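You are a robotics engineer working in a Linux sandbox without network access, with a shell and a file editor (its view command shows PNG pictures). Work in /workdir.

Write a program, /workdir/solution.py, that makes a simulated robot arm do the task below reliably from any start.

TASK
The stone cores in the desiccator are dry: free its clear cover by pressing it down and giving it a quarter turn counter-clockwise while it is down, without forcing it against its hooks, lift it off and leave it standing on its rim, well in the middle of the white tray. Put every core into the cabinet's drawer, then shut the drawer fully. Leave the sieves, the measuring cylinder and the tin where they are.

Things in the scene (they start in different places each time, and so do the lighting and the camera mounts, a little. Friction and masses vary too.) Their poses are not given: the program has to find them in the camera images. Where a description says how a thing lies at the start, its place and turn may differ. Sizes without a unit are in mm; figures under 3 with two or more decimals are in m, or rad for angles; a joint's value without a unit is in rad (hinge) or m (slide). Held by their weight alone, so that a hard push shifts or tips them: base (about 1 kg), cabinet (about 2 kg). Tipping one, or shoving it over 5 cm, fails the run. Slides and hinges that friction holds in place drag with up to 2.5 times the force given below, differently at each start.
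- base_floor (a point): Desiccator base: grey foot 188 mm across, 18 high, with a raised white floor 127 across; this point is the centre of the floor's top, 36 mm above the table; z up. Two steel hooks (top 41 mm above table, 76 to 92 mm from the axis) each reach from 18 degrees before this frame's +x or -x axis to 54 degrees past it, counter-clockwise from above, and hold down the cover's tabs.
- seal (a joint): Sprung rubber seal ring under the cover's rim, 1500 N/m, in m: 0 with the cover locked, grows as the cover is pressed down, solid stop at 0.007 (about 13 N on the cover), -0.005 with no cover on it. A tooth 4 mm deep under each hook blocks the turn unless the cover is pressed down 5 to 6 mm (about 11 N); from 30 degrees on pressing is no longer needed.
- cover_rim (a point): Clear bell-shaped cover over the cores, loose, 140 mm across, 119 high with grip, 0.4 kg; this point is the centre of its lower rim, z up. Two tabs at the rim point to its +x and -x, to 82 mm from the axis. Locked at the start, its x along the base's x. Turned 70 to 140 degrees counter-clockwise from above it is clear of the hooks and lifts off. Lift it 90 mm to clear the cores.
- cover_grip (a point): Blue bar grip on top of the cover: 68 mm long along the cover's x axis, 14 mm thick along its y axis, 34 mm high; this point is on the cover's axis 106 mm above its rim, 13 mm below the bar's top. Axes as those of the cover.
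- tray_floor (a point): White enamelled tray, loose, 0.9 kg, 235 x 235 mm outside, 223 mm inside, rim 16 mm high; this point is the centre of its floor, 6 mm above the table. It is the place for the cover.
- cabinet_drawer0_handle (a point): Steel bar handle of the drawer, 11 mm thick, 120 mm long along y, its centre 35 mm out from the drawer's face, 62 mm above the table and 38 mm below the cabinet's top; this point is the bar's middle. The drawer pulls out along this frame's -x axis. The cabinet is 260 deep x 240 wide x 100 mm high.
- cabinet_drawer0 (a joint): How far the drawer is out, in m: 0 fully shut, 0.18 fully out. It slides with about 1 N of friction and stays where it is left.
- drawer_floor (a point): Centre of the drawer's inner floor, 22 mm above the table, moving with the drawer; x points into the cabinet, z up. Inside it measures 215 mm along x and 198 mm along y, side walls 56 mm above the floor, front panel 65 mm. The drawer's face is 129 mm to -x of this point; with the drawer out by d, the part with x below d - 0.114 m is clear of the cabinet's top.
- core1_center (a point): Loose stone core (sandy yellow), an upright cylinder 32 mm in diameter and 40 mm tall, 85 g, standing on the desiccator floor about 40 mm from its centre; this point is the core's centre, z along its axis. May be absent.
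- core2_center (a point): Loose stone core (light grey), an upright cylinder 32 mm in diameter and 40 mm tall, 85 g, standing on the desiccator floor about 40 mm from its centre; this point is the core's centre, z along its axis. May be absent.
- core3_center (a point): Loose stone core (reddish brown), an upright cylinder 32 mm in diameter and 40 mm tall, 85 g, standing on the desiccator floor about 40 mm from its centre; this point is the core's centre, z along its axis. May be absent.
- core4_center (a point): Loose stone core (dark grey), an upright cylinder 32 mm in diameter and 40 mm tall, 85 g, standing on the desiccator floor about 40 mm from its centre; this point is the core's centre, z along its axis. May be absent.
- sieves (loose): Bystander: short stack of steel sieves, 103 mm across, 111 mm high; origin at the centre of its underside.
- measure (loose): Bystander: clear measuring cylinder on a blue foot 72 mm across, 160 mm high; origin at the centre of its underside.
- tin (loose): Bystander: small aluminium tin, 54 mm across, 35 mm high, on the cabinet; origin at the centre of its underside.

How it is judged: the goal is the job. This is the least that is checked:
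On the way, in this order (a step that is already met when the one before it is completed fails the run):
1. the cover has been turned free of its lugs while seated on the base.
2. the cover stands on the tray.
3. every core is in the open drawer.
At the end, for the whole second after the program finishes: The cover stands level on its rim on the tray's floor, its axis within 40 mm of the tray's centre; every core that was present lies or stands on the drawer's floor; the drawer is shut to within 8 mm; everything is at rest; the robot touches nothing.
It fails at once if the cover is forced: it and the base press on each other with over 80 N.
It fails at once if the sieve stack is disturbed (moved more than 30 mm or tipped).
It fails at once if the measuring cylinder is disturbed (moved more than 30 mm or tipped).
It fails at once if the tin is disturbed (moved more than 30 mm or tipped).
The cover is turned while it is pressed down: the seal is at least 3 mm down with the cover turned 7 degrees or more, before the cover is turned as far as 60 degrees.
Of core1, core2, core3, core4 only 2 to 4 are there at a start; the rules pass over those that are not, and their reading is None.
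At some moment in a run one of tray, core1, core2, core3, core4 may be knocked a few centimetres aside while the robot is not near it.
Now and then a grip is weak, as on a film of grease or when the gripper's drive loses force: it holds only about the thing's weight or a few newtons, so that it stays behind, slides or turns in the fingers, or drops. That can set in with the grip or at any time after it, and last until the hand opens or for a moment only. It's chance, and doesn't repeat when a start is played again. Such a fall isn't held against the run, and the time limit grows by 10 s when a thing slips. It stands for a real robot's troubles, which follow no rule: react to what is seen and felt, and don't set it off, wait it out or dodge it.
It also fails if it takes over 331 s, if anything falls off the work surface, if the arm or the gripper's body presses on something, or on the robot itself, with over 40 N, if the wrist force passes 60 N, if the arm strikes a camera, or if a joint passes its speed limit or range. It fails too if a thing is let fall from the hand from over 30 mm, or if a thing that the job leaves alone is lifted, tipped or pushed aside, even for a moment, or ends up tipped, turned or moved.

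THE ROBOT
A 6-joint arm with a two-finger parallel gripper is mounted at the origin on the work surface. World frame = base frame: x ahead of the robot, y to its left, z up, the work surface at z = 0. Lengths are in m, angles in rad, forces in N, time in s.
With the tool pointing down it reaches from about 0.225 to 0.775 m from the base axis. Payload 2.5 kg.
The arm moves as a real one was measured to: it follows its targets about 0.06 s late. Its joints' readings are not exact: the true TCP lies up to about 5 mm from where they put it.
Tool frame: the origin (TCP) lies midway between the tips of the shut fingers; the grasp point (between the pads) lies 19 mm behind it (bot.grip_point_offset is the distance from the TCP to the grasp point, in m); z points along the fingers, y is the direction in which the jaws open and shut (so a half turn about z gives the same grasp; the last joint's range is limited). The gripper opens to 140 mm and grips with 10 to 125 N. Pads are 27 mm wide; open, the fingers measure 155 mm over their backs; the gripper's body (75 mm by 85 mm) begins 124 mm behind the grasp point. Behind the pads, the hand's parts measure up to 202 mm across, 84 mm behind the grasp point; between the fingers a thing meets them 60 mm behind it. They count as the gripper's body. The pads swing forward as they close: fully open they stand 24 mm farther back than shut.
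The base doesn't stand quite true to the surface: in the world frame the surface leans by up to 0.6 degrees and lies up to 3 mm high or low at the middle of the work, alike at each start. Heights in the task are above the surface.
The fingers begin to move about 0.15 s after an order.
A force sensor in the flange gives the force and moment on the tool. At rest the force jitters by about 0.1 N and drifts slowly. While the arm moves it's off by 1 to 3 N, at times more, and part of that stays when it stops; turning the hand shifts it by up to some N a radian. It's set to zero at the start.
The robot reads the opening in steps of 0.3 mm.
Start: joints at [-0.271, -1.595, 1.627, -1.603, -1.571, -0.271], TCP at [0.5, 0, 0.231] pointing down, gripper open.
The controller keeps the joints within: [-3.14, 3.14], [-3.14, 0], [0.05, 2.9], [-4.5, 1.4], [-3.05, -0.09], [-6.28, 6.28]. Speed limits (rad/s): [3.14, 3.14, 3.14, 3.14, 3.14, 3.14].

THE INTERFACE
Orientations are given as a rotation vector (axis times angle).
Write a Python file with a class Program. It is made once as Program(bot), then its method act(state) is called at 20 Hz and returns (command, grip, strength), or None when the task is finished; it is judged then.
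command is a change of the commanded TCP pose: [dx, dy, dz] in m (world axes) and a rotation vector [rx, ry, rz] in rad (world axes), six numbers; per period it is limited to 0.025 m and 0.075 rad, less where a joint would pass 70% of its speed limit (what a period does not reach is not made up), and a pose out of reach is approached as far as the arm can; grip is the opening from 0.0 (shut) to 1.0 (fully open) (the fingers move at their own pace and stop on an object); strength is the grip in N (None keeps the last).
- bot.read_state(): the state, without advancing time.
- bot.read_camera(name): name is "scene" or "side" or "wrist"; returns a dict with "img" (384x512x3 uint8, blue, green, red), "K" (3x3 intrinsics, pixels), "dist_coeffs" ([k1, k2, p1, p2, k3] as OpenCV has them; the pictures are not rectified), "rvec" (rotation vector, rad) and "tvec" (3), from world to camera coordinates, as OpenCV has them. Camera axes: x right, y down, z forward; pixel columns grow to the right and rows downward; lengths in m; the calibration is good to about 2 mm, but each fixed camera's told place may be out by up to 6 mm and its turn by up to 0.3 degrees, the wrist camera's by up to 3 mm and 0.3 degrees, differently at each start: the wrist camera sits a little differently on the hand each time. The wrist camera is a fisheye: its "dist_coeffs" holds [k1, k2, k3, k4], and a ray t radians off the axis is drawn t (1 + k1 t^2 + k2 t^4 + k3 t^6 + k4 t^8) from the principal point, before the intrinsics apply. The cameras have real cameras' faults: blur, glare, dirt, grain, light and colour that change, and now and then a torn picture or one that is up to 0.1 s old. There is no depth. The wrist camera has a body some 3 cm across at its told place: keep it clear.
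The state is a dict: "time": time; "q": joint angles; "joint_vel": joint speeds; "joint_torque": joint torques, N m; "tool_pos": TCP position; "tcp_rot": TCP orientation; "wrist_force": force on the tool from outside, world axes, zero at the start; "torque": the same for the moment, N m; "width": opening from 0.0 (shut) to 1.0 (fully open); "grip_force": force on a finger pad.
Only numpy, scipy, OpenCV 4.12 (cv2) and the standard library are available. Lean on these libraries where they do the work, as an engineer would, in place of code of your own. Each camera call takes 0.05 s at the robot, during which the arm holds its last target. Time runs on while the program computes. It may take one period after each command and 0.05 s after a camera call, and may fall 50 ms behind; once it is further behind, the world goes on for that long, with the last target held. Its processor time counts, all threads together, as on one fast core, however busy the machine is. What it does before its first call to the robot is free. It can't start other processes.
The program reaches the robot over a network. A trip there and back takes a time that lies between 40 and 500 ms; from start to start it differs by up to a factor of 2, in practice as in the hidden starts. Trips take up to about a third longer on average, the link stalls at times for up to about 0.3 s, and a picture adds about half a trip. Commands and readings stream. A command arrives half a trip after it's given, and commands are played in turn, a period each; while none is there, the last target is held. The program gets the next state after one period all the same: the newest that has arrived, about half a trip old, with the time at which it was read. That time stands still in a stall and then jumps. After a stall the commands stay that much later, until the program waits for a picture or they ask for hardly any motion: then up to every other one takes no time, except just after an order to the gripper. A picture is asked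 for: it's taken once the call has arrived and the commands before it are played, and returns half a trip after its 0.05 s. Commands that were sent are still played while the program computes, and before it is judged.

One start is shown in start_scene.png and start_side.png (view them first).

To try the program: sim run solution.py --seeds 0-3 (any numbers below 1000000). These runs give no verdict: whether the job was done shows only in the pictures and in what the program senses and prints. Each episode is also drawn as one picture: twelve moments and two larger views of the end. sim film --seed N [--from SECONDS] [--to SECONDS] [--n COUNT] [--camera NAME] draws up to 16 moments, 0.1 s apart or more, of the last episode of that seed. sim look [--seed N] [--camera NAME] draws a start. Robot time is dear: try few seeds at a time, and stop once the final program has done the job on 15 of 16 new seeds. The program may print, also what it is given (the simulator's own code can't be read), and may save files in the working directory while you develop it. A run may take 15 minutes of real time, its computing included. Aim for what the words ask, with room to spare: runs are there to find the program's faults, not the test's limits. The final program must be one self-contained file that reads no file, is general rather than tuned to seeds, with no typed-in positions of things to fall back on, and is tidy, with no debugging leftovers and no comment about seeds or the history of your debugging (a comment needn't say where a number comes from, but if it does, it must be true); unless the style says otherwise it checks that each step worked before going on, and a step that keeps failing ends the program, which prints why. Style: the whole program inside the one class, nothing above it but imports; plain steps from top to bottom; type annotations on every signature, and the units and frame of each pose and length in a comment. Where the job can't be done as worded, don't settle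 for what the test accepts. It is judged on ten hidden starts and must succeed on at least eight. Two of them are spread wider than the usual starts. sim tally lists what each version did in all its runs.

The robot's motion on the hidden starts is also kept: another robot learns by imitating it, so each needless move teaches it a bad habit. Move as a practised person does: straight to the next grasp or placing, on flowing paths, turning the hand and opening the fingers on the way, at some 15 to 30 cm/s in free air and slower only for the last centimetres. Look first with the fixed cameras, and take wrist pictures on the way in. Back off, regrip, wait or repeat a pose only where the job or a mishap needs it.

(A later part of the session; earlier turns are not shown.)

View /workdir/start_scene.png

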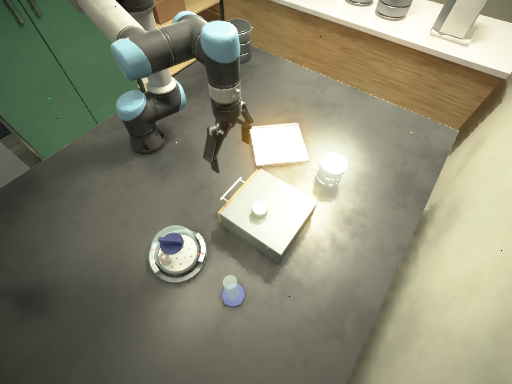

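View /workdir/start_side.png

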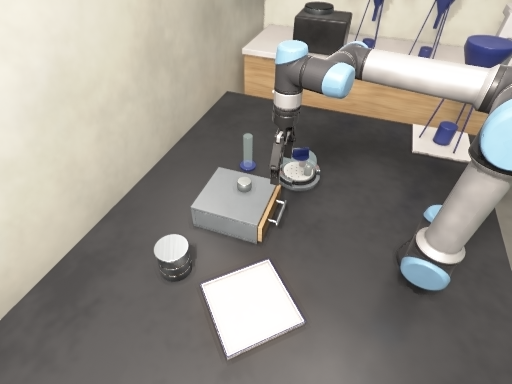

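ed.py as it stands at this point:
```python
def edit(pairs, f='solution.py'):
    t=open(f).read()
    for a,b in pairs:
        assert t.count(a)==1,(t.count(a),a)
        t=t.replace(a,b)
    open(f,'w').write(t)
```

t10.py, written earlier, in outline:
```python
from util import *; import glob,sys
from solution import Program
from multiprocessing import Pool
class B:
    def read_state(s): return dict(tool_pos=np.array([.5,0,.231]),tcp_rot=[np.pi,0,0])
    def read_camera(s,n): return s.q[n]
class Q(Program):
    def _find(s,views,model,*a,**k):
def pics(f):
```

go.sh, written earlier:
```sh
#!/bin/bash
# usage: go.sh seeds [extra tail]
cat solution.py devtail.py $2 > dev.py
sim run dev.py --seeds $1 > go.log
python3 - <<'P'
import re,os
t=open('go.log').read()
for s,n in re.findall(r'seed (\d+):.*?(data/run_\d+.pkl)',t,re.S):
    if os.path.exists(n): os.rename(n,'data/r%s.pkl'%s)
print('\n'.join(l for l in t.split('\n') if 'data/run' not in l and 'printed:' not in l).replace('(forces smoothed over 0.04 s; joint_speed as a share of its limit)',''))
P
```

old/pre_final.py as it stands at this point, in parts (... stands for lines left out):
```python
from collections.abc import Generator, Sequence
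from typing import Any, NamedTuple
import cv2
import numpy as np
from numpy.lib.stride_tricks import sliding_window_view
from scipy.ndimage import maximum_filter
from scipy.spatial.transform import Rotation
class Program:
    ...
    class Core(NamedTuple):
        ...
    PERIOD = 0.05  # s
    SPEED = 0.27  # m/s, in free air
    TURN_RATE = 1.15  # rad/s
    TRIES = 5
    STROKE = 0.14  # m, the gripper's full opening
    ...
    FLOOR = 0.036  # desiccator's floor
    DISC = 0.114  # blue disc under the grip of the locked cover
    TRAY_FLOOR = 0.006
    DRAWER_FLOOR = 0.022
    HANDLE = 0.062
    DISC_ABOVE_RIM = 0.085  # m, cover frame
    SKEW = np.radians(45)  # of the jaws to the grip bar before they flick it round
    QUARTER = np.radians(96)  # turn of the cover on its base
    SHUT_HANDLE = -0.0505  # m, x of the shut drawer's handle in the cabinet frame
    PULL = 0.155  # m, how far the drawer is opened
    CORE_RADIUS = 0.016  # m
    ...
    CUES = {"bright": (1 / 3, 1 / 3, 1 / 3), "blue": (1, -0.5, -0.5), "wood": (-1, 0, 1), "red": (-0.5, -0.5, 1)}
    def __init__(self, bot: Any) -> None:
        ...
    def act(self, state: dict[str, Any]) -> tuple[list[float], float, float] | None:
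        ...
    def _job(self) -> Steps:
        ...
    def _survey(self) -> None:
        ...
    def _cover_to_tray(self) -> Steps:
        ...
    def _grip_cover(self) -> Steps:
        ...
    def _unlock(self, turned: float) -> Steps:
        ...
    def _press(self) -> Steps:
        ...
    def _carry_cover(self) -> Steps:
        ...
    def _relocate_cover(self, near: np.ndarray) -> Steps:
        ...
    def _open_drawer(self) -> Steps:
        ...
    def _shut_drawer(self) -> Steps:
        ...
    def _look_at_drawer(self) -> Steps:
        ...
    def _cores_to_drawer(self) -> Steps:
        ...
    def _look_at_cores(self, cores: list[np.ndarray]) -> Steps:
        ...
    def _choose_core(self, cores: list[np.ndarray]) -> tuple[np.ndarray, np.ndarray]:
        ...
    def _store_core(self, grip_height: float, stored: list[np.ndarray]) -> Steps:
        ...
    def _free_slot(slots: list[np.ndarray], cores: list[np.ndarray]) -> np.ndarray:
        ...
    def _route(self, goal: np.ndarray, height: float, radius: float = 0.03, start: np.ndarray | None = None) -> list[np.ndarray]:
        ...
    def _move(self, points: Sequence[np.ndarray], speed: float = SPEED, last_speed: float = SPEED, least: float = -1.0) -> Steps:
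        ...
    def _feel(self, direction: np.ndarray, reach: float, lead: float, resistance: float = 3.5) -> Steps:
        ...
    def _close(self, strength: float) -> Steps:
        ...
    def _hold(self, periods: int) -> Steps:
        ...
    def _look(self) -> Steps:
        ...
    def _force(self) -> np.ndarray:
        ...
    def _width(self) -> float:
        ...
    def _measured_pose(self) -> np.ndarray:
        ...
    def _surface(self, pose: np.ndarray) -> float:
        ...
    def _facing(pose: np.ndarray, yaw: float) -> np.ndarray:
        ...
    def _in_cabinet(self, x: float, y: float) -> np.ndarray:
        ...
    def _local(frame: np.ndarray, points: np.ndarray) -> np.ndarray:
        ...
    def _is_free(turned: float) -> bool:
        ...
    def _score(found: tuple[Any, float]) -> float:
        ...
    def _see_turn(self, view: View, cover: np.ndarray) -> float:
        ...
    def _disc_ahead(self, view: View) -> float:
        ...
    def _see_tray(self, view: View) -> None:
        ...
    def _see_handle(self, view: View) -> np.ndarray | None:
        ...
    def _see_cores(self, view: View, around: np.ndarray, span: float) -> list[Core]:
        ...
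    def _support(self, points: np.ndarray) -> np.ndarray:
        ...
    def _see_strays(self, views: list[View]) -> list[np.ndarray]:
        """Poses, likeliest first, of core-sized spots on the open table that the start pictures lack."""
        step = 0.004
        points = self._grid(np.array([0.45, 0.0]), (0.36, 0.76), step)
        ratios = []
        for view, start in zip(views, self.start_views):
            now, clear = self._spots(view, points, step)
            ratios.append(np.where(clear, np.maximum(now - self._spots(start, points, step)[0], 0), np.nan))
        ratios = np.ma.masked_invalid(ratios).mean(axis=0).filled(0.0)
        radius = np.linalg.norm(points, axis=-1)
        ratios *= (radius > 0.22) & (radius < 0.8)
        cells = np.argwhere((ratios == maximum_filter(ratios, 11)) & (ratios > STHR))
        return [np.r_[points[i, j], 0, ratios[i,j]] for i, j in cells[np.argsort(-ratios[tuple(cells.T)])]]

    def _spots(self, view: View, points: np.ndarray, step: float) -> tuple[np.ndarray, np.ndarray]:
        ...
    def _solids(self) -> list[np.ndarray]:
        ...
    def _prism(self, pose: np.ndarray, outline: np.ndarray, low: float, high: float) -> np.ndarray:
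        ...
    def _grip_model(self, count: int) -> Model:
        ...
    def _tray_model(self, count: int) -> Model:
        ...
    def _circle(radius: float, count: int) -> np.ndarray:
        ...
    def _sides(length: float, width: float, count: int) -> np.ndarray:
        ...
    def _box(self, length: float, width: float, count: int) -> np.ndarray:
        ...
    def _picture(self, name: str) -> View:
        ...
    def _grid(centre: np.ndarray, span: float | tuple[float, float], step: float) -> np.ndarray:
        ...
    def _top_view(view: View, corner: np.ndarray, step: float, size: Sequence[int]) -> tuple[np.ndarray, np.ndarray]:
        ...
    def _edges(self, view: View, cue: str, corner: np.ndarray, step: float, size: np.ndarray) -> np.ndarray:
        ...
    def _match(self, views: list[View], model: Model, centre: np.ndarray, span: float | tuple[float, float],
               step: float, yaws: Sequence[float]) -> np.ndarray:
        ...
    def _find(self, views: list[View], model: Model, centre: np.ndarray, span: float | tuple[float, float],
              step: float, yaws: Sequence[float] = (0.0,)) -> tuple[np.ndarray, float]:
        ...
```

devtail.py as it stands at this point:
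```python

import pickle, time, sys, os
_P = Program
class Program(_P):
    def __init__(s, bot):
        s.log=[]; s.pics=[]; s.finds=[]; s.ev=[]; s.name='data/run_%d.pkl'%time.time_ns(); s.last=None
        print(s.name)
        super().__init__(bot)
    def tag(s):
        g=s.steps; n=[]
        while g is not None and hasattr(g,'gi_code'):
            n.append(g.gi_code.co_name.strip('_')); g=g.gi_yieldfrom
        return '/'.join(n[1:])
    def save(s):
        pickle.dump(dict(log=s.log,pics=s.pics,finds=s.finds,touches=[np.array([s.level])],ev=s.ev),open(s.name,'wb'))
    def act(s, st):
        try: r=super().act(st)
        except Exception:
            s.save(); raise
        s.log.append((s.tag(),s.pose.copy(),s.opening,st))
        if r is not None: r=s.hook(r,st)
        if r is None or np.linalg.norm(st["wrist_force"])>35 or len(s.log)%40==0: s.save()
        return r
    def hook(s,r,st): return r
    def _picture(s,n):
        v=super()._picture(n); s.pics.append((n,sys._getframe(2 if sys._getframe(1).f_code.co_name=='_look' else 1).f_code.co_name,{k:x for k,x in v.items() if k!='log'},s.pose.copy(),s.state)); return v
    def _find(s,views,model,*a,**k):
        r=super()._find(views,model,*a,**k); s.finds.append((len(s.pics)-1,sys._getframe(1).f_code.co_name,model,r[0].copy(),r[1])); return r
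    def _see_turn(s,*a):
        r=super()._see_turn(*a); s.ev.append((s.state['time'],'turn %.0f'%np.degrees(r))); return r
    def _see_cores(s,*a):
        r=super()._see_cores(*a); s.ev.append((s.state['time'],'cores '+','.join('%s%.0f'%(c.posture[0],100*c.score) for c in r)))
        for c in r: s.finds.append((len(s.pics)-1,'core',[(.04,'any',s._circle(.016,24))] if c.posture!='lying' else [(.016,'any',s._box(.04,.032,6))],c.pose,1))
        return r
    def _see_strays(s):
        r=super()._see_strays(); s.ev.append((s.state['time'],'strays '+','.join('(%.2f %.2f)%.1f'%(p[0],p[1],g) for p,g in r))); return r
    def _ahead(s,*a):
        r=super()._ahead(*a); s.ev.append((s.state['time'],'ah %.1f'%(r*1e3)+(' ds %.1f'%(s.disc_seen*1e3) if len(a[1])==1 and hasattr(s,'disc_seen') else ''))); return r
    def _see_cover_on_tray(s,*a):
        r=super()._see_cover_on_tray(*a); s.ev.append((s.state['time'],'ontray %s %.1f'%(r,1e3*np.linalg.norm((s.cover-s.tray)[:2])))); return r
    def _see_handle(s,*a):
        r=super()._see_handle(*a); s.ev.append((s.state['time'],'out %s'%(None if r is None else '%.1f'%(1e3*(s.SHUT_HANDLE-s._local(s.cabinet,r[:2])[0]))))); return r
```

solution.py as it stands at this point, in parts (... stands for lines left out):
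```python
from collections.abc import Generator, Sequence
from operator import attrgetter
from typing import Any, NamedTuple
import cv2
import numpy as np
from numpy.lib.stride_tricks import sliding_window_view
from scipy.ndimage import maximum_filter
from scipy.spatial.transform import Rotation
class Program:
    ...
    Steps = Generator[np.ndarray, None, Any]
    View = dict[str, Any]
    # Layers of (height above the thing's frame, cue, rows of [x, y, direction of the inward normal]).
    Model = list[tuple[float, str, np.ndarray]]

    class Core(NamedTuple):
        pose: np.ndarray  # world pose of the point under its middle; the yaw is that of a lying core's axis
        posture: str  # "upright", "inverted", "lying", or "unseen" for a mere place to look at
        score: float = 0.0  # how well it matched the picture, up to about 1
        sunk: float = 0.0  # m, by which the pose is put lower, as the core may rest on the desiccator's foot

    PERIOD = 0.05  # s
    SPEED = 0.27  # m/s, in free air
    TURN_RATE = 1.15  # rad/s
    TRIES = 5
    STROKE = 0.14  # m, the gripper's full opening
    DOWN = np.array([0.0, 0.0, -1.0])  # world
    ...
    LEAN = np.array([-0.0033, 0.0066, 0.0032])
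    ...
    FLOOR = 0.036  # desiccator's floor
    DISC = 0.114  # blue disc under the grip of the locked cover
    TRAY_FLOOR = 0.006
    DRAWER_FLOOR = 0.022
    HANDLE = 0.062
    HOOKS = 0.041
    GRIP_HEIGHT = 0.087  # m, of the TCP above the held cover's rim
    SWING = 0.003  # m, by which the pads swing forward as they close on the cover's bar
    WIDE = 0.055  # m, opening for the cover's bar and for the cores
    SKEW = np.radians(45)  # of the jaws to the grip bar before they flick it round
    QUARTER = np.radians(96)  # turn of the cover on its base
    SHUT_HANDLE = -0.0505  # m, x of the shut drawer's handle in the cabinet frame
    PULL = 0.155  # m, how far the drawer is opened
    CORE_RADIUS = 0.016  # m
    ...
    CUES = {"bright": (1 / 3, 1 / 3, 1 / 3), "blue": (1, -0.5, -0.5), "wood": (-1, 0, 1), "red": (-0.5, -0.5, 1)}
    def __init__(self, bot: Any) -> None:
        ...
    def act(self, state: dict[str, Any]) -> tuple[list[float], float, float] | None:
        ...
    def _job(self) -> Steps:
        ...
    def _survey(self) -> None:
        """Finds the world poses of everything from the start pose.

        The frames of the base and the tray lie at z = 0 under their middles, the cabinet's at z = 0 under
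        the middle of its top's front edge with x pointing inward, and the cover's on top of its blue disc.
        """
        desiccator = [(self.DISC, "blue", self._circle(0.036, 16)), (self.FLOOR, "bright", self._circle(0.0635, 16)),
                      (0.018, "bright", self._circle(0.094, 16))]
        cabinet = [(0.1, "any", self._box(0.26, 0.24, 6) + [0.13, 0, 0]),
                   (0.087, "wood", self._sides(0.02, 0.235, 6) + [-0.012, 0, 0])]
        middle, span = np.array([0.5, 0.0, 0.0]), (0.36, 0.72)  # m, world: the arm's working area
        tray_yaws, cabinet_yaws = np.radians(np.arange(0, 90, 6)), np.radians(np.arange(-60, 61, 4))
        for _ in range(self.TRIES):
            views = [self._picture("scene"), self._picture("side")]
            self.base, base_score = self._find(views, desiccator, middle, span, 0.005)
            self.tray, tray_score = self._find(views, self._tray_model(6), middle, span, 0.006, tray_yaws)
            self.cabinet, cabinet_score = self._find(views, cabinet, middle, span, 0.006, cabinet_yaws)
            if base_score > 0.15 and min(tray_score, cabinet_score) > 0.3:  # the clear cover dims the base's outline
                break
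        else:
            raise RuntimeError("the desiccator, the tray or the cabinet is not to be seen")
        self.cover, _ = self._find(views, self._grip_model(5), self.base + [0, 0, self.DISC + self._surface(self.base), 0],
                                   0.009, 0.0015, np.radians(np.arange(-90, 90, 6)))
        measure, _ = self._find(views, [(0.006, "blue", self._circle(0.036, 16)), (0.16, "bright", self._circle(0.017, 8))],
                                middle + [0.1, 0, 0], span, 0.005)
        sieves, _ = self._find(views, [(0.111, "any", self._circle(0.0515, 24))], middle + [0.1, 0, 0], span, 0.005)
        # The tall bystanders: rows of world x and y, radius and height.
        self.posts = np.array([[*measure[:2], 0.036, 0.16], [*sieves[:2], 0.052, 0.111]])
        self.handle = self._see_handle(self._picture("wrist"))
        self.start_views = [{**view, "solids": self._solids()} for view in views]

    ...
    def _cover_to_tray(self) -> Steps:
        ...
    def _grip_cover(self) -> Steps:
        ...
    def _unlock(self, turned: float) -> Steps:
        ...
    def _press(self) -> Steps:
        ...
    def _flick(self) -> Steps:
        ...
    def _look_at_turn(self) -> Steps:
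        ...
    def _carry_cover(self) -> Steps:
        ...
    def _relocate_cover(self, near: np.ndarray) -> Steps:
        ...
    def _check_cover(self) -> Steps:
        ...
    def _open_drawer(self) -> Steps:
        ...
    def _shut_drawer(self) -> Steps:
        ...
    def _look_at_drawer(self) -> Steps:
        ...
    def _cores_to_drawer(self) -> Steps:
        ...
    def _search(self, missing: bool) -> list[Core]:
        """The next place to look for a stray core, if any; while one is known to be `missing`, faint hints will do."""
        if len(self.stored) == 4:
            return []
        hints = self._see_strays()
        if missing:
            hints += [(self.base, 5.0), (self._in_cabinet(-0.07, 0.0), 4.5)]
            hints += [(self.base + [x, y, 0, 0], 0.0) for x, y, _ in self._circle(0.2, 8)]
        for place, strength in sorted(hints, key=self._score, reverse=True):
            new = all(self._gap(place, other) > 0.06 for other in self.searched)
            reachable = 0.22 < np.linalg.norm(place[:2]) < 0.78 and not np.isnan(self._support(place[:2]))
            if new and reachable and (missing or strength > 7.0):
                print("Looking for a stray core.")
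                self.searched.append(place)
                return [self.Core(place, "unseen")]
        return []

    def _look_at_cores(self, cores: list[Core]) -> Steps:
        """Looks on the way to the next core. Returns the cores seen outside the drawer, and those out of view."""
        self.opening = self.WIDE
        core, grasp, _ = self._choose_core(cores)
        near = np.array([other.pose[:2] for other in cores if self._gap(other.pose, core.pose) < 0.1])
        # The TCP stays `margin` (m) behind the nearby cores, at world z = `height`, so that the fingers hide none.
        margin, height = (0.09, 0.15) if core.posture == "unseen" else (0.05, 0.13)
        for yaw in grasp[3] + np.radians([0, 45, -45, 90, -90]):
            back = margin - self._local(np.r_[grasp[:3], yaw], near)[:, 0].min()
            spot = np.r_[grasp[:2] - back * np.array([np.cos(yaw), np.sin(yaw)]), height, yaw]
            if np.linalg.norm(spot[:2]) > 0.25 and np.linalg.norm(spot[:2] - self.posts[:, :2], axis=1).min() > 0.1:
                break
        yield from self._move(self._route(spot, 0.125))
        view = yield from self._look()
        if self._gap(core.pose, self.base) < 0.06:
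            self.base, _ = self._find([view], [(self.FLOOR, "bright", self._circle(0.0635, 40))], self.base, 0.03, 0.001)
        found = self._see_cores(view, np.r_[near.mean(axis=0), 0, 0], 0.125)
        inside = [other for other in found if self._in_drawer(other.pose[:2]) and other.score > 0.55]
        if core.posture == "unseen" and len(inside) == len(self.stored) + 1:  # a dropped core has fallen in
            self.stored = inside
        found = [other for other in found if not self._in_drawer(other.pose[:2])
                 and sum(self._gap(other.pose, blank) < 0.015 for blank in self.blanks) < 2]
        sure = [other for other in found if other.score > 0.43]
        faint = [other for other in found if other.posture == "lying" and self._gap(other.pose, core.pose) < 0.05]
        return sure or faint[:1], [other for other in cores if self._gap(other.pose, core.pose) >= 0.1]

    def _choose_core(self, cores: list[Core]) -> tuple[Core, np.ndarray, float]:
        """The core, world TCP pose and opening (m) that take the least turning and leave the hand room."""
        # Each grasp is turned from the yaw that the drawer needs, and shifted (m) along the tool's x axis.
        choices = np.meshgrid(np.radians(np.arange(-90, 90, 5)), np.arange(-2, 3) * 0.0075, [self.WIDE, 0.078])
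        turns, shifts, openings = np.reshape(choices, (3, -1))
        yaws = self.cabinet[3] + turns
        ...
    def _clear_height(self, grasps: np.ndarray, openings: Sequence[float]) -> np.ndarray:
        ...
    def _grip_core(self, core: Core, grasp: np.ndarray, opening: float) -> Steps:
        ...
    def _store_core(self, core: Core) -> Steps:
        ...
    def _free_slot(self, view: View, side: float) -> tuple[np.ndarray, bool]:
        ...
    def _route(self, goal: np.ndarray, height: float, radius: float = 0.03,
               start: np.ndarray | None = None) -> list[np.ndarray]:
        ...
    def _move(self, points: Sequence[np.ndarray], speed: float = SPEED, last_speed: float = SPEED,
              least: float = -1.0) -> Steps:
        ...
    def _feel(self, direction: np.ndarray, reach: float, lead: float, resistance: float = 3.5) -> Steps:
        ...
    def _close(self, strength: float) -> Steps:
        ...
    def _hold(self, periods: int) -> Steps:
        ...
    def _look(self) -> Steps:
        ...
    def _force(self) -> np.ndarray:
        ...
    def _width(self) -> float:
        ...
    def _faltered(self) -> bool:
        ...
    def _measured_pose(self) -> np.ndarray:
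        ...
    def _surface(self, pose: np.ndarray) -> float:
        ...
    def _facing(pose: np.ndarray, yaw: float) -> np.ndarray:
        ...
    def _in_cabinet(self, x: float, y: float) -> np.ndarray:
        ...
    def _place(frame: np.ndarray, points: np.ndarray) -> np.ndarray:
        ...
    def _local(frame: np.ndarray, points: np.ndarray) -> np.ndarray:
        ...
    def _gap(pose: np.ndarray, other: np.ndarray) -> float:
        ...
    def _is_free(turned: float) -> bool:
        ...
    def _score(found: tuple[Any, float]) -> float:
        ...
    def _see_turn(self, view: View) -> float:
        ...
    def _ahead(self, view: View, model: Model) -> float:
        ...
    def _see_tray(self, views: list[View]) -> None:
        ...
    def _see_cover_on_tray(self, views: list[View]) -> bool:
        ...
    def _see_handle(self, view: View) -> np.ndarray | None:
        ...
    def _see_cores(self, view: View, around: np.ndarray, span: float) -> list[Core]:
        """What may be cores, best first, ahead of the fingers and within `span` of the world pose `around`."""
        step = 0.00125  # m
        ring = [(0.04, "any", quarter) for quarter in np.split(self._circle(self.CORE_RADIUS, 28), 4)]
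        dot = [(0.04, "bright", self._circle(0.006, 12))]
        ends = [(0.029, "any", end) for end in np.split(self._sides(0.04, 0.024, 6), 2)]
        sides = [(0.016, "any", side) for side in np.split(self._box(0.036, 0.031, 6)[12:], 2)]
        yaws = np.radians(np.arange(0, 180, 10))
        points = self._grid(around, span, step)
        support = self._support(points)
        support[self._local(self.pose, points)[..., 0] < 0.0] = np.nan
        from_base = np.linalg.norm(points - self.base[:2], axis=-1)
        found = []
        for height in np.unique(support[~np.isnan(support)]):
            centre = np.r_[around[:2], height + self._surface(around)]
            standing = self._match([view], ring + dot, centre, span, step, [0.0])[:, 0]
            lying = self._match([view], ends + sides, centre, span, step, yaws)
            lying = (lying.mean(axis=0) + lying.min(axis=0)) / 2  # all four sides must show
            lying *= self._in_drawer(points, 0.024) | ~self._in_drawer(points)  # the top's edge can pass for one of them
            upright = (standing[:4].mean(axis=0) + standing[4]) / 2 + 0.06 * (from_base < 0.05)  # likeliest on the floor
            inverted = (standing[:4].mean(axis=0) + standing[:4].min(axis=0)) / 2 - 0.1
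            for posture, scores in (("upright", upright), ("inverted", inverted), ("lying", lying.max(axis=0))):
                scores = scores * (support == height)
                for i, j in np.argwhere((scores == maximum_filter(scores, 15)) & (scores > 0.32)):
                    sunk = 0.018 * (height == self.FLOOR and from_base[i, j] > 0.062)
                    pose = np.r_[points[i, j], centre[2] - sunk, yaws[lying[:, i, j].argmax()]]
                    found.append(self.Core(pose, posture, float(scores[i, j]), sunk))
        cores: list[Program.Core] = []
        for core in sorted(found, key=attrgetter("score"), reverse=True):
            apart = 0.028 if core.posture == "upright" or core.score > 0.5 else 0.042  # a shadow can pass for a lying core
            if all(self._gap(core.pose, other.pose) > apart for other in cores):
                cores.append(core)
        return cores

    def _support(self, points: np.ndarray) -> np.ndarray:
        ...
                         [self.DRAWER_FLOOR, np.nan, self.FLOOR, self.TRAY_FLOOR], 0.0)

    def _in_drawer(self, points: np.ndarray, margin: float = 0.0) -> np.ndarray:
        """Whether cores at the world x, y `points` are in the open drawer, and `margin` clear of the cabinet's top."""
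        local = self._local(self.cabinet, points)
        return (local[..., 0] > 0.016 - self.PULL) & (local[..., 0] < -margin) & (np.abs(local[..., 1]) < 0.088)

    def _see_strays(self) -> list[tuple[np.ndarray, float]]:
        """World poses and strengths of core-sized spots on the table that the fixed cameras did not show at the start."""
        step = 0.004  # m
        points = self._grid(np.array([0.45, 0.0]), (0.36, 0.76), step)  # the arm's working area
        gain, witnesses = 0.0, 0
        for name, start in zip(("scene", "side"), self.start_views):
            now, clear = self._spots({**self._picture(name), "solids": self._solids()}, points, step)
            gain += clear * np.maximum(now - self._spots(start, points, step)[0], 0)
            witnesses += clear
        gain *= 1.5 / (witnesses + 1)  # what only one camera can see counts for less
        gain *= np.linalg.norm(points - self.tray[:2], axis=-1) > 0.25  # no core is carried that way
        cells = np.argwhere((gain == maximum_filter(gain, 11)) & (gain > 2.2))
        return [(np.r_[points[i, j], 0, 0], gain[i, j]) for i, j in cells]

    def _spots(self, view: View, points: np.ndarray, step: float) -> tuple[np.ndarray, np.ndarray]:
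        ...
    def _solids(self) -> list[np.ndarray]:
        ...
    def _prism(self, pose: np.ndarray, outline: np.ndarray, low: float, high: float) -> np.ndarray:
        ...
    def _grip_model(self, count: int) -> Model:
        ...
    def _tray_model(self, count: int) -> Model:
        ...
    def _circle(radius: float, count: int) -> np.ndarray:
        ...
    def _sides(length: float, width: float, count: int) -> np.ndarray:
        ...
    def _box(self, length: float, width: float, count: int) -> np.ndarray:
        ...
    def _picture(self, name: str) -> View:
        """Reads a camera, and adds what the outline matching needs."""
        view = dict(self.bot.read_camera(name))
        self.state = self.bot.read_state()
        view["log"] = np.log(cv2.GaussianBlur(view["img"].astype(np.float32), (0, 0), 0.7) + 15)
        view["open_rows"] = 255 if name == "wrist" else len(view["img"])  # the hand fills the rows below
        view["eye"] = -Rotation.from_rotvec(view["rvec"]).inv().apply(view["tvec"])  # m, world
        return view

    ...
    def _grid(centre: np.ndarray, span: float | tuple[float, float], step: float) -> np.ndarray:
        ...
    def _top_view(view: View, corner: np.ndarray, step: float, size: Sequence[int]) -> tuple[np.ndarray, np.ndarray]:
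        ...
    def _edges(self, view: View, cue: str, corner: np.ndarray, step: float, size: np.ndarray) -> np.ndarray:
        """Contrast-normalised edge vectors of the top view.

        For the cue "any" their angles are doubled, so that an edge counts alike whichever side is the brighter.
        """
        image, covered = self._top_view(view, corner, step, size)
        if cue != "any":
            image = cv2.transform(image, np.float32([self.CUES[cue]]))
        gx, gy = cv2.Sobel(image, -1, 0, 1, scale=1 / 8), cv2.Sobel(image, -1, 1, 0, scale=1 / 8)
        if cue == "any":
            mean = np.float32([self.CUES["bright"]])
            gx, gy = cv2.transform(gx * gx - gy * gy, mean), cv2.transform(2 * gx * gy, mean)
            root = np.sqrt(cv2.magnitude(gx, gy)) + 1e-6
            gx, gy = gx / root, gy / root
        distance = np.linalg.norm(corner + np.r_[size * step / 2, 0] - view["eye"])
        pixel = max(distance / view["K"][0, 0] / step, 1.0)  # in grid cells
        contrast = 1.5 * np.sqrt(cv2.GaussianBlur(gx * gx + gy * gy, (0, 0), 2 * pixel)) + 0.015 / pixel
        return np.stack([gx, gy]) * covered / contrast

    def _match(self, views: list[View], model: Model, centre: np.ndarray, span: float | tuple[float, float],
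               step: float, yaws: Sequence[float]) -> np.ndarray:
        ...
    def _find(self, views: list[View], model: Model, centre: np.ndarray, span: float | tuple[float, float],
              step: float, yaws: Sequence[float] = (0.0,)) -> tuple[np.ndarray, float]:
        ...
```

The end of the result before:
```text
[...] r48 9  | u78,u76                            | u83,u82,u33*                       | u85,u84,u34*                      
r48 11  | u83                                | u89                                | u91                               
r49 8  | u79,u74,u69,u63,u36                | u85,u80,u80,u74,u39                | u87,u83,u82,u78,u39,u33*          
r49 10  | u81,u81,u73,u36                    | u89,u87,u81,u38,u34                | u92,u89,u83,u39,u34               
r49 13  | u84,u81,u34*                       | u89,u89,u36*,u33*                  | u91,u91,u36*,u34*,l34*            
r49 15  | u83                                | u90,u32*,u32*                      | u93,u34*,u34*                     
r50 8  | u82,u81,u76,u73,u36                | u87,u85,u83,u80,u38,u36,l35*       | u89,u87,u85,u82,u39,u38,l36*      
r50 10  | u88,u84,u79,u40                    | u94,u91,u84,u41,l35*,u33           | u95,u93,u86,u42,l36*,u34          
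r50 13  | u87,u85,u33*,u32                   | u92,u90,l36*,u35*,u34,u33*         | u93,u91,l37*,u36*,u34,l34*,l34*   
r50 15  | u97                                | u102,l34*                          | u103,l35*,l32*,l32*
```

```bash
cd /workdir && python3 - <<'E'
from ed import edit
edit([("+ 0.015 / pixel\n","+ view[\"faintest\"] / pixel\n"),
("""        view["open_rows"] = 255""","""        view["faintest"] = 0.015  # step of log brightness per pixel below which an edge counts for little
        view["open_rows"] = 255"""),
("""            upright = (standing[:4].mean(axis=0) + standing[4]) / 2 + 0.06 * (from_base < 0.05)  # likeliest on the floor
""","""            upright = (standing[:4].mean(axis=0) + standing[4]) / 2
            if height == self.FLOOR:  # here they are likeliest, but glare can all but wash a pale one out
                pale = self._match([{**view, "faintest": 0.001}], ring + dot, centre, span, step, [0.0])[:, 0]
                pale = (pale[:4].mean(axis=0) + pale[4]) / 2
                upright = np.where(from_base < 0.05, np.maximum(upright + 0.06, pale), upright)
""")])
E
cat > left.py <<'E'
_P2=Program
class Program(_P2):
    def _free_slot(s,v,side):
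        r=super()._free_slot(v,side); s._picture('scene'); s._picture('side'); return r
E
cat go.sh; ./go.sh 120 left.py; ./go.sh 112 left.py; ./go.sh 115 left.py; ./go.sh 121 left.py; for s in 120 112 115 121; do python3 rep.py $s | head -1; done
```

```text
#!/bin/bash
# usage: go.sh seeds [extra tail]
cat solution.py devtail.py $2 > dev.py
sim run dev.py --seeds $1 > go.log
python3 - <<'P'
import re,os
t=open('go.log').read()
for s,n in re.findall(r'seed (\d+):.*?(data/run_\d+.pkl)',t,re.S):
    if os.path.exists(n): os.rename(n,'data/r%s.pkl'%s)
print('\n'.join(l for l in t.split('\n') if 'data/run' not in l and 'printed:' not in l).replace('(forces smoothed over 0.04 s; joint_speed as a share of its limit)',''))
P
seed 120: ran (40.28 s, 0.33 s of it while the program computed)
  peaks : {'wrist_N': 20.38, 'joint_speed': 0.52}
    Done: the cover stands on the tray and 2 cores are shut in the drawer.
seed 120 drawn, picture: /workdir/pics/film_163_120.png
1 run

seed 112: ran (60.61 s, 0.45 s of it while the program computed)
  peaks : {'wrist_N': 15.38, 'joint_speed': 0.51}
    Done: the cover stands on the tray and 4 cores are shut in the drawer.
seed 112 drawn, picture: /workdir/pics/film_164_112.png
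1 run

seed 115: ran (54.62 s, 0.47 s of it while the program computed)
  peaks : {'wrist_N': 12.1, 'joint_speed': 0.48}
    A core slipped from the fingers: looking for it.
    Done: the cover stands on the tray and 3 cores are shut in the drawer.
seed 115 drawn, picture: /workdir/pics/film_165_115.png
1 run

seed 121: ran (52.09 s, 0.36 s of it while the program computed)
  peaks : {'wrist_N': 11.25, 'joint_speed': 0.58}
    Done: the cover stands on the tray and 3 cores are shut in the drawer.
seed 121 drawn, picture: /workdir/pics/film_166_121.png
1 run

EV 0.8 out 5.5 | 2.7 turn -4 | 5.1 turn 40 | 6.7 turn 94 | 10.0 ah -3.1 ds -3.6 | 12.1 ontray True 2.8 | 19.1 cores u73,u51 | 22.7 cores  | 23.2 ah -2.0 | 27.2 cores u61,u33 | 30.8 cores  | 31.3 ah -0.6 | 33.4 strays  | 38.4 out -2.0 | 38.9 ontray True 4.5
EV 0.8 out 8.4 | 3.0 turn 4 | 5.4 turn 48 | 7.0 turn 96 | 10.7 ah -0.6 ds -0.3 | 12.9 ontray True 2.0 | 20.0 cores u81,u74,u74,u73 | 24.3 cores  | 24.9 ah -0.2 | 29.7 cores u85,u83,u79 | 34.3 cores u74 | 34.8 ah -2.1 | 39.4 cores u88,u79 | 43.5 cores u73,u64 | 44.1 ah -0.6 | 48.3 cores u82 | 52.6 cores u75,u73,u65 | 53.1 ah -1.6 | 58.7 out -0.8 | 59.2 ontray True 2.0
EV 0.9 out -0.1 | 3.0 turn -2 | 5.6 turn 42 | 7.4 turn 96 | 10.9 ah 4.0 ds 4.1 | 13.1 ontray True 4.5 | 20.3 cores u84,u83,u83,u34 | 24.2 cores l35,l33 | 24.9 ah 1.0 | 28.9 cores u85,u83,u33 | 32.8 cores u75,l33,l32 | 33.5 ah 2.0 | 37.4 cores u81,u32 | 41.1 cores u81 | 44.9 cores u75,u74,l33 | 45.6 ah 1.5 | 47.6 strays (0.59 -0.17)4.3 | 52.5 out -1.2 | 53.2 ontray True 2.8
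EV 0.9 out 9.0 | 3.0 turn -2 | 5.4 turn 34 | 7.2 turn 92 | 11.5 ah -3.2 ds -3.2 | 13.6 ontray True 2.8 | 20.9 cores u84,u80,u66 | 24.9 cores  | 25.5 ah -1.7 | 29.9 cores u90,u76,u36 | 34.0 cores u72 | 34.6 ah -1.8 | 39.0 cores u87,u33 | 43.1 cores u73,u69 | 43.7 ah -1.2 | 45.6 strays (0.28 -0.01)2.6,(0.30 -0.25)3.1,(0.32 -0.00)3.1 | 50.1 out -0.6 | 50.7 ontray True 6.3
```

```bash
cd /workdir && cat > t18.py <<'E'
from t10 import *
def left(P,views):
    view=min(views,key=lambda v:np.linalg.norm(v['eye']-P.base[:3]))
    floor,fs=P._find([view],[(0.0,'bright',P._circle(0.0635,40))],P.base+[0,0,P.FLOOR+P._surface(P.base),0],0.02,0.001)
    step=.002
    pts=P._grid(floor,.064,step)
    im,_=P._top_view(view,np.r_[pts[0,0],floor[2]],step,pts.shape[:2])
    im=cv2.morphologyEx(im[...,0],cv2.MORPH_CLOSE,np.ones((5,5)))
    ins=np.linalg.norm(pts-floor[:2],axis=-1)<.052
    dark=np.percentile(im[ins],70)-cv2.GaussianBlur(im,(0,0),1.5); dark[np.linalg.norm(pts-floor[:2],axis=-1)>.046]=0
    ij=np.unravel_index(dark.argmax(),dark.shape); p=pts[ij]
    to=view['eye'][:2]-floor[:2]; a=np.arctan2(to[1],to[0])
    c=P._circle(.016,24); near=c[np.cos(c[:,2]-np.pi-a)>0]+[0,0,np.pi]
    side=np.array([[.016*np.cos(b),.016*np.sin(b),b] for b in (a+np.pi/2,a-np.pi/2)])
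    model=[(0.04,'any',c),(0.0,'bright',near)]+[(h,'any',side) for h in (.01,.02,.03)]
    q,s=P._find([view],model,np.r_[p,floor[2]],.014,.001)
    return fs,dark.max(),p-floor[:2],q[:2]-floor[:2],s
def ev(f):
    d=pickle.load(open(f,'rb')); b=B(); b.q=pics(f); P=Q(b); P.f=[]; P._survey(); out=[]
    for k,(n,who,v,pose,st) in enumerate(d['pics']):
        if n!='scene' or who not in('_free_slot','_see_strays'): continue
        b.q['scene']=v; b.q['side']=d['pics'][k+1][2]
        bs=[x[3] for x in d['finds'] if x[1]=='_look_at_cores']; P.base=bs[0]
        fs,dk,p,q,s=left(P,[P._picture('scene'),P._picture('side')])
        nxt=[j for j in range(k,len(d['pics'])) if d['pics'][j][1]=='_look_at_cores'][:1]
        tr=[x[3][:2]-P.base[:2] for x in d['finds'] if x[1]=='core' and nxt and x[0]==nxt[0] and P._gap(x[3],P.base)<.05]
        e=lambda p:min([np.linalg.norm(p-t)*1e3 for t in tr]+[99])
        out.append('%s %d %s n=%d disc %.2f dark %.2f err %.0f  fit %.2f err %.0f'%(f[5:-4],k,who,len(tr),fs,dk,e(p),s,e(q)))
    return out
if __name__=='__main__':
  for o in Pool(8).map(ev,['data/r%d.pkl'%s for s in (120,112,115,121,110,1,2,3,4,5,7,8,11,30,32,40,41,42,43,44,45,46,47,48,49,50)]):
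    if o: print('\n'.join(o))
E
python3 t18.py
```

```text
r120 10 _free_slot n=1 disc 1.04 dark 0.68 err 5  fit 0.55 err 2
r120 14 _free_slot n=0 disc 1.04 dark 0.08 err 99  fit 0.17 err 99
r120 16 _see_strays n=0 disc 1.06 dark 0.11 err 99  fit 0.21 err 99
r112 10 _free_slot n=3 disc 0.96 dark 0.99 err 5  fit 0.59 err 2
r112 14 _free_slot n=2 disc 0.97 dark 1.05 err 4  fit 0.67 err 3
r112 18 _free_slot n=1 disc 1.03 dark 0.91 err 5  fit 0.74 err 2
r112 22 _free_slot n=0 disc 1.03 dark 0.03 err 99  fit 0.17 err 99
r115 10 _free_slot n=3 disc 0.94 dark 0.58 err 3  fit 0.65 err 1
r115 14 _free_slot n=2 disc 0.94 dark 0.21 err 9  fit 0.53 err 3
r115 19 _free_slot n=0 disc 1.00 dark 0.01 err 99  fit 0.17 err 99
r115 21 _see_strays n=0 disc 1.01 dark 0.01 err 99  fit 0.17 err 99
r121 10 _free_slot n=2 disc 0.95 dark 0.85 err 1  fit 0.47 err 3
r121 14 _free_slot n=2 disc 1.01 dark 0.93 err 0  fit 0.63 err 2
r121 18 _free_slot n=0 disc 1.01 dark 0.01 err 99  fit 0.21 err 99
r121 20 _see_strays n=0 disc 0.99 dark 0.01 err 99  fit 0.22 err 99
r110 18 _see_strays n=0 disc 0.94 dark 0.00 err 99  fit 0.12 err 99
r11 12 _see_strays n=0 disc 0.97 dark 0.03 err 99  fit 0.27 err 99
r11 16 _see_strays n=0 disc 1.01 dark 0.06 err 99  fit 0.18 err 99
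r30 14 _see_strays n=0 disc 0.96 dark 0.11 err 99  fit 0.25 err 99
r32 22 _see_strays n=0 disc 0.95 dark 0.11 err 99  fit 0.24 err 99
r40 14 _see_strays n=0 disc 1.07 dark 0.19 err 99  fit 0.22 err 99
r42 12 _see_strays n=0 disc 0.96 dark 0.02 err 99  fit 0.20 err 99
r43 14 _see_strays n=0 disc 0.98 dark 0.01 err 99  fit 0.21 err 99
r44 13 _see_strays n=0 disc 0.94 dark 0.01 err 99  fit 0.07 err 99
r45 14 _see_strays n=0 disc 0.90 dark 0.00 err 99  fit 0.19 err 99
r46 18 _see_strays n=0 disc 0.82 dark 0.00 err 99  fit 0.13 err 99
r48 13 _see_strays n=0 disc 0.99 dark 0.01 err 99  fit 0.19 err 99
```

```bash
cd /workdir && cat > t19.py <<'E'
import t18
from t18 import *
def left(P,views):
    view=min(views,key=lambda v:np.linalg.norm(v['eye']-P.base[:3]))
    floor,fs=P._find([view],[(0.0,'bright',P._circle(0.0635,40))],P.base+[0,0,P.FLOOR+P._surface(P.base),0],0.02,0.001)
    to=view['eye'][:2]-floor[:2]; a=np.arctan2(to[1],to[0])
    c=P._circle(.016,24)
    model=[(0.04,'any',c),(0.0,'bright',np.roll(c,5,axis=0)[:11]+[0,0,np.pi])]+[(h,'any',c[6::12]) for h in (.01,.02,.03)]
    res=[P._find([view],model,floor+[x,y,0,0],.012,.0015,[a]) for x,y,_ in P._circle(.034,12)]
    q,s=max(res,key=P._score)
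    q2,s2=P._find([view],model,floor,.046,.0015,[a])
    return fs,s2,q2[:2]-floor[:2],q[:2]-floor[:2],s
t18.left=left
for o in Pool(8).map(ev,['data/r%d.pkl'%s for s in (120,112,115,121,110,1,2,3,4,5,7,8,11,30,32,40,41,42,43,44,45,46,47,48,49,50)]):
    if o: print('\n'.join(o))
E
python3 t19.py
```

```text
r120 10 _free_slot n=1 disc 1.04 dark 0.52 err 2  fit 0.56 err 4
r120 14 _free_slot n=0 disc 1.04 dark 0.26 err 99  fit 0.23 err 99
r120 16 _see_strays n=0 disc 1.06 dark 0.26 err 99  fit 0.21 err 99
r112 10 _free_slot n=3 disc 0.96 dark 0.67 err 1  fit 0.71 err 2
r112 14 _free_slot n=2 disc 0.97 dark 0.67 err 2  fit 0.71 err 3
r112 18 _free_slot n=1 disc 1.03 dark 0.72 err 1  fit 0.72 err 2
r112 22 _free_slot n=0 disc 1.03 dark 0.24 err 99  fit 0.25 err 99
r115 10 _free_slot n=3 disc 0.94 dark 0.59 err 3  fit 0.60 err 2
r115 14 _free_slot n=2 disc 0.94 dark 0.46 err 3  fit 0.47 err 3
r115 19 _free_slot n=0 disc 1.00 dark 0.23 err 99  fit 0.21 err 99
r115 21 _see_strays n=0 disc 1.01 dark 0.23 err 99  fit 0.21 err 99
r121 10 _free_slot n=2 disc 0.95 dark 0.55 err 2  fit 0.55 err 2
r121 14 _free_slot n=2 disc 1.01 dark 0.61 err 2  fit 0.62 err 2
r121 18 _free_slot n=0 disc 1.01 dark 0.25 err 99  fit 0.21 err 99
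r121 20 _see_strays n=0 disc 0.99 dark 0.24 err 99  fit 0.21 err 99
r110 18 _see_strays n=0 disc 0.94 dark 0.20 err 99  fit 0.16 err 99
r11 12 _see_strays n=0 disc 0.97 dark 0.25 err 99  fit 0.25 err 99
r11 16 _see_strays n=0 disc 1.01 dark 0.26 err 99  fit 0.27 err 99
r30 14 _see_strays n=0 disc 0.96 dark 0.24 err 99  fit 0.23 err 99
r32 22 _see_strays n=0 disc 0.95 dark 0.23 err 99  fit 0.23 err 99
r40 14 _see_strays n=0 disc 1.07 dark 0.27 err 99  fit 0.26 err 99
r42 12 _see_strays n=0 disc 0.96 dark 0.23 err 99  fit 0.21 err 99
r43 14 _see_strays n=0 disc 0.98 dark 0.22 err 99  fit 0.20 err 99
r44 13 _see_strays n=0 disc 0.94 dark 0.27 err 99  fit 0.21 err 99
r45 14 _see_strays n=0 disc 0.90 dark 0.27 err 99  fit 0.15 err 99
r46 18 _see_strays n=0 disc 0.82 dark 0.28 err 99  fit 0.14 err 99
r48 13 _see_strays n=0 disc 0.99 dark 0.25 err 99  fit 0.24 err 99
```

```bash
cd /workdir && python3 - <<'E'
from ed import edit
edit([
('''        posture: str  # "upright", "inverted", "lying", or "unseen" for a mere place to look at
''','''        # "upright", "inverted", "lying", "distant" if only a fixed camera shows it, or "unseen" for a place to look at
        posture: str
'''),
('''        hints = self._see_strays()
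''','''        views = [self._picture("scene"), self._picture("side")]
        leftover = self._see_leftover(views)
        if leftover and not self._given_up(leftover):
            print("A core is still in the desiccator.")
            return [leftover]
        hints = self._see_strays(views)
'''),
('''        found = [other for other in found if not self._in_drawer(other.pose[:2])
                 and sum(self._gap(other.pose, blank) < 0.015 for blank in self.blanks) < 2]
''','''        found = [other for other in found if not self._in_drawer(other.pose[:2]) and not self._given_up(other)]
'''),
('''        faint = [other for other in found if other.posture == "lying" and self._gap(other.pose, core.pose) < 0.05]
        return sure or faint[:1], [other for other in cores if self._gap(other.pose, core.pose) >= 0.1]
''','''        faint = [other for other in found if other.posture == "lying" and self._gap(other.pose, core.pose) < 0.05]
        if core.posture == "distant":
            faint = [core]
        return sure or faint[:1], [other for other in cores if self._gap(other.pose, core.pose) >= 0.1]

    def _given_up(self, core: Core) -> bool:
        """Whether the fingers have twice found nothing where this core seems to be."""
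        return sum(self._gap(core.pose, blank) < 0.015 for blank in self.blanks) >= 2
'''),
('''    def _see_strays(self) -> list''','''    def _see_leftover(self, views: list[View]) -> Core | None:
        """A core that the nearer fixed camera shows still standing on the desiccator's floor, if there is one."""
        view = views[np.argmin([np.linalg.norm(view["eye"] - self.base[:3]) for view in views])]
        centre = self.base + [0, 0, self.FLOOR + self._surface(self.base), 0]
        floor, _ = self._find([view], [(0.0, "bright", self._circle(0.0635, 40))], centre, 0.02, 0.001)
        # With x toward the camera: the rim of its top, the near half of its foot against the floor, and its two sides.
        rim = self._circle(self.CORE_RADIUS, 24)
        model = [(0.04, "any", rim), (0.0, "bright", rim[rim[:, 0] > 0.001] + [0, 0, np.pi]),
                 *[(height, "any", rim[6::12]) for height in (0.01, 0.02, 0.03)]]
        x, y = view["eye"][:2] - floor[:2]
        core, score = self._find([view], model, floor, 0.046, 0.0015, [np.arctan2(y, x)])
        return self.Core(centre + core - floor, "distant") if score > 0.38 else None

    def _see_strays(self, views: list[View]) -> list'''),
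('''        for name, start in zip(("scene", "side"), self.start_views):
            now, clear = self._spots({**self._picture(name), "solids"''','''        for view, start in zip(views, self.start_views):
            now, clear = self._spots({**view, "solids"'''),
])
E
sed -i 's/def _see_strays(s):/def _see_strays(s,v):/; s/super()._see_strays()/super()._see_strays(v)/' devtail.py
python3 -m pyflakes solution.py; awk 'length>125' solution.py
cat > blind.py <<'E'
_P2=Program
class Program(_P2):
    def _see_cores(s,*a):
        return [c for c in super()._see_cores(*a) if c.score>0.66 or s._gap(c.pose,s.base)>.06]
E
./go.sh 120 blind.py; python3 rep.py 120 t | sed -n '1p;30,70p'
```

```text
seed 120: ran (45.26 s, 0.23 s of it while the program computed)
  peaks : {'wrist_N': 19.08, 'joint_speed': 0.51}
    A core is still in the desiccator.
    Done: the cover stands on the tray and 2 cores are shut in the drawer.
seed 120 drawn, picture: /workdir/pics/film_167_120.png
1 run

EV 0.8 out 5.7 | 2.6 turn -4 | 5.1 turn 40 | 6.7 turn 94 | 10.0 ah -2.6 ds -3.2 | 12.0 ontray True 2.8 | 19.0 cores u73,u50 | 22.7 cores  | 22.7 ah -0.6 | 27.2 cores u62 | 34.5 cores  | 38.4 strays  | 43.4 out -2.2 | 43.9 ontray True 4.5
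22.29   2 cores_to_drawer/store_core/look/hold                       [554.9  96.4 135. ]   -3 Fz -1.0..0.1 lat 1.3 w 31.2
22.40  27 cores_to_drawer/store_core                                 [611.8 -21.7  34.5]   -3 Fz -2.6..1.4 lat 1.3 w 31.2
24.02   3 cores_to_drawer/store_core/hold                            [611.8 -21.7  34.5]   -3 Fz -1.0..19.7 lat 3.6 w 31.2
24.17  42 cores_to_drawer/look_at_cores/move                         [379.8 277.8 130. ]   -3 Fz -3.6..19.5 lat 3.7 w 55.1
26.80   2 cores_to_drawer/look_at_cores/look/hold                    [379.8 277.8 130. ]   -3 Fz -0.8..1.1 lat 0.9 w 55.1
26.89  19 cores_to_drawer/grip_core/move                             [429.8 275.1  76.5]   -3 Fz -1.2..1.0 lat 0.8 w 55.1
28.18  78 cores_to_drawer/grip_core/feel                             [429.8 275.1  48.5]   -3 Fz -1.2..1.1 lat 0.2 w 55.1
32.10   3 cores_to_drawer/grip_core/close/hold                       [429.8 275.1  48.5]   -3 Fz -0.2..0.2 lat 0.0 w 55.1
32.25   8 cores_to_drawer/grip_core/close                            [429.8 275.1  48.5]   -3 Fz -0.1..1.7 lat 0.4 w 31.2
32.65  30 cores_to_drawer/store_core/move                            [554.9  96.4 135. ]   -3 Fz -3.3..1.7 lat 1.0 w 31.2
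34.15   2 cores_to_drawer/store_core/look/hold                       [554.9  96.4 135. ]   -3 Fz -2.2..-1.7 lat 1.1 w 31.2
34.25  25 cores_to_drawer/store_core                                 [563.9 -19.2  44.4]   -3 Fz -3.4..0.5 lat 1.2 w 31.2
35.77  38 cores_to_drawer/store_core/feel                            [563.9 -19.2  32.7]   -3 Fz -1.3..3.6 lat 2.0 w 31.2
37.67   3 cores_to_drawer/store_core/hold                            [563.9 -19.2  32.7]   -3 Fz 8.2..13.8 lat 3.4 w 31.2
37.83  54 shut_drawer/move                                           [584.2  14.8  50.5]   -3 Fz -1.9..9.2 lat 4.4 w 55.1
41.06  24 shut_drawer/feel                                           [588.5  14.6  50.5]   -3 Fz 0.1..2.7 lat 8.0 w 55.1
42.25  15 shut_drawer/look_at_drawer/move                            [555.7  16.3 130. ]   -3 Fz -1.5..4.1 lat 10.5 w 55.1
43.01   2 shut_drawer/look_at_drawer/look/hold                       [555.7  16.3 130. ]   -3 Fz 0.5..1.8 lat 0.3 w 55.1
43.10   1                                                            [555.7  16.3 130. ]   -3 Fz 0.4..0.4 lat 0.2 w 55.1
```

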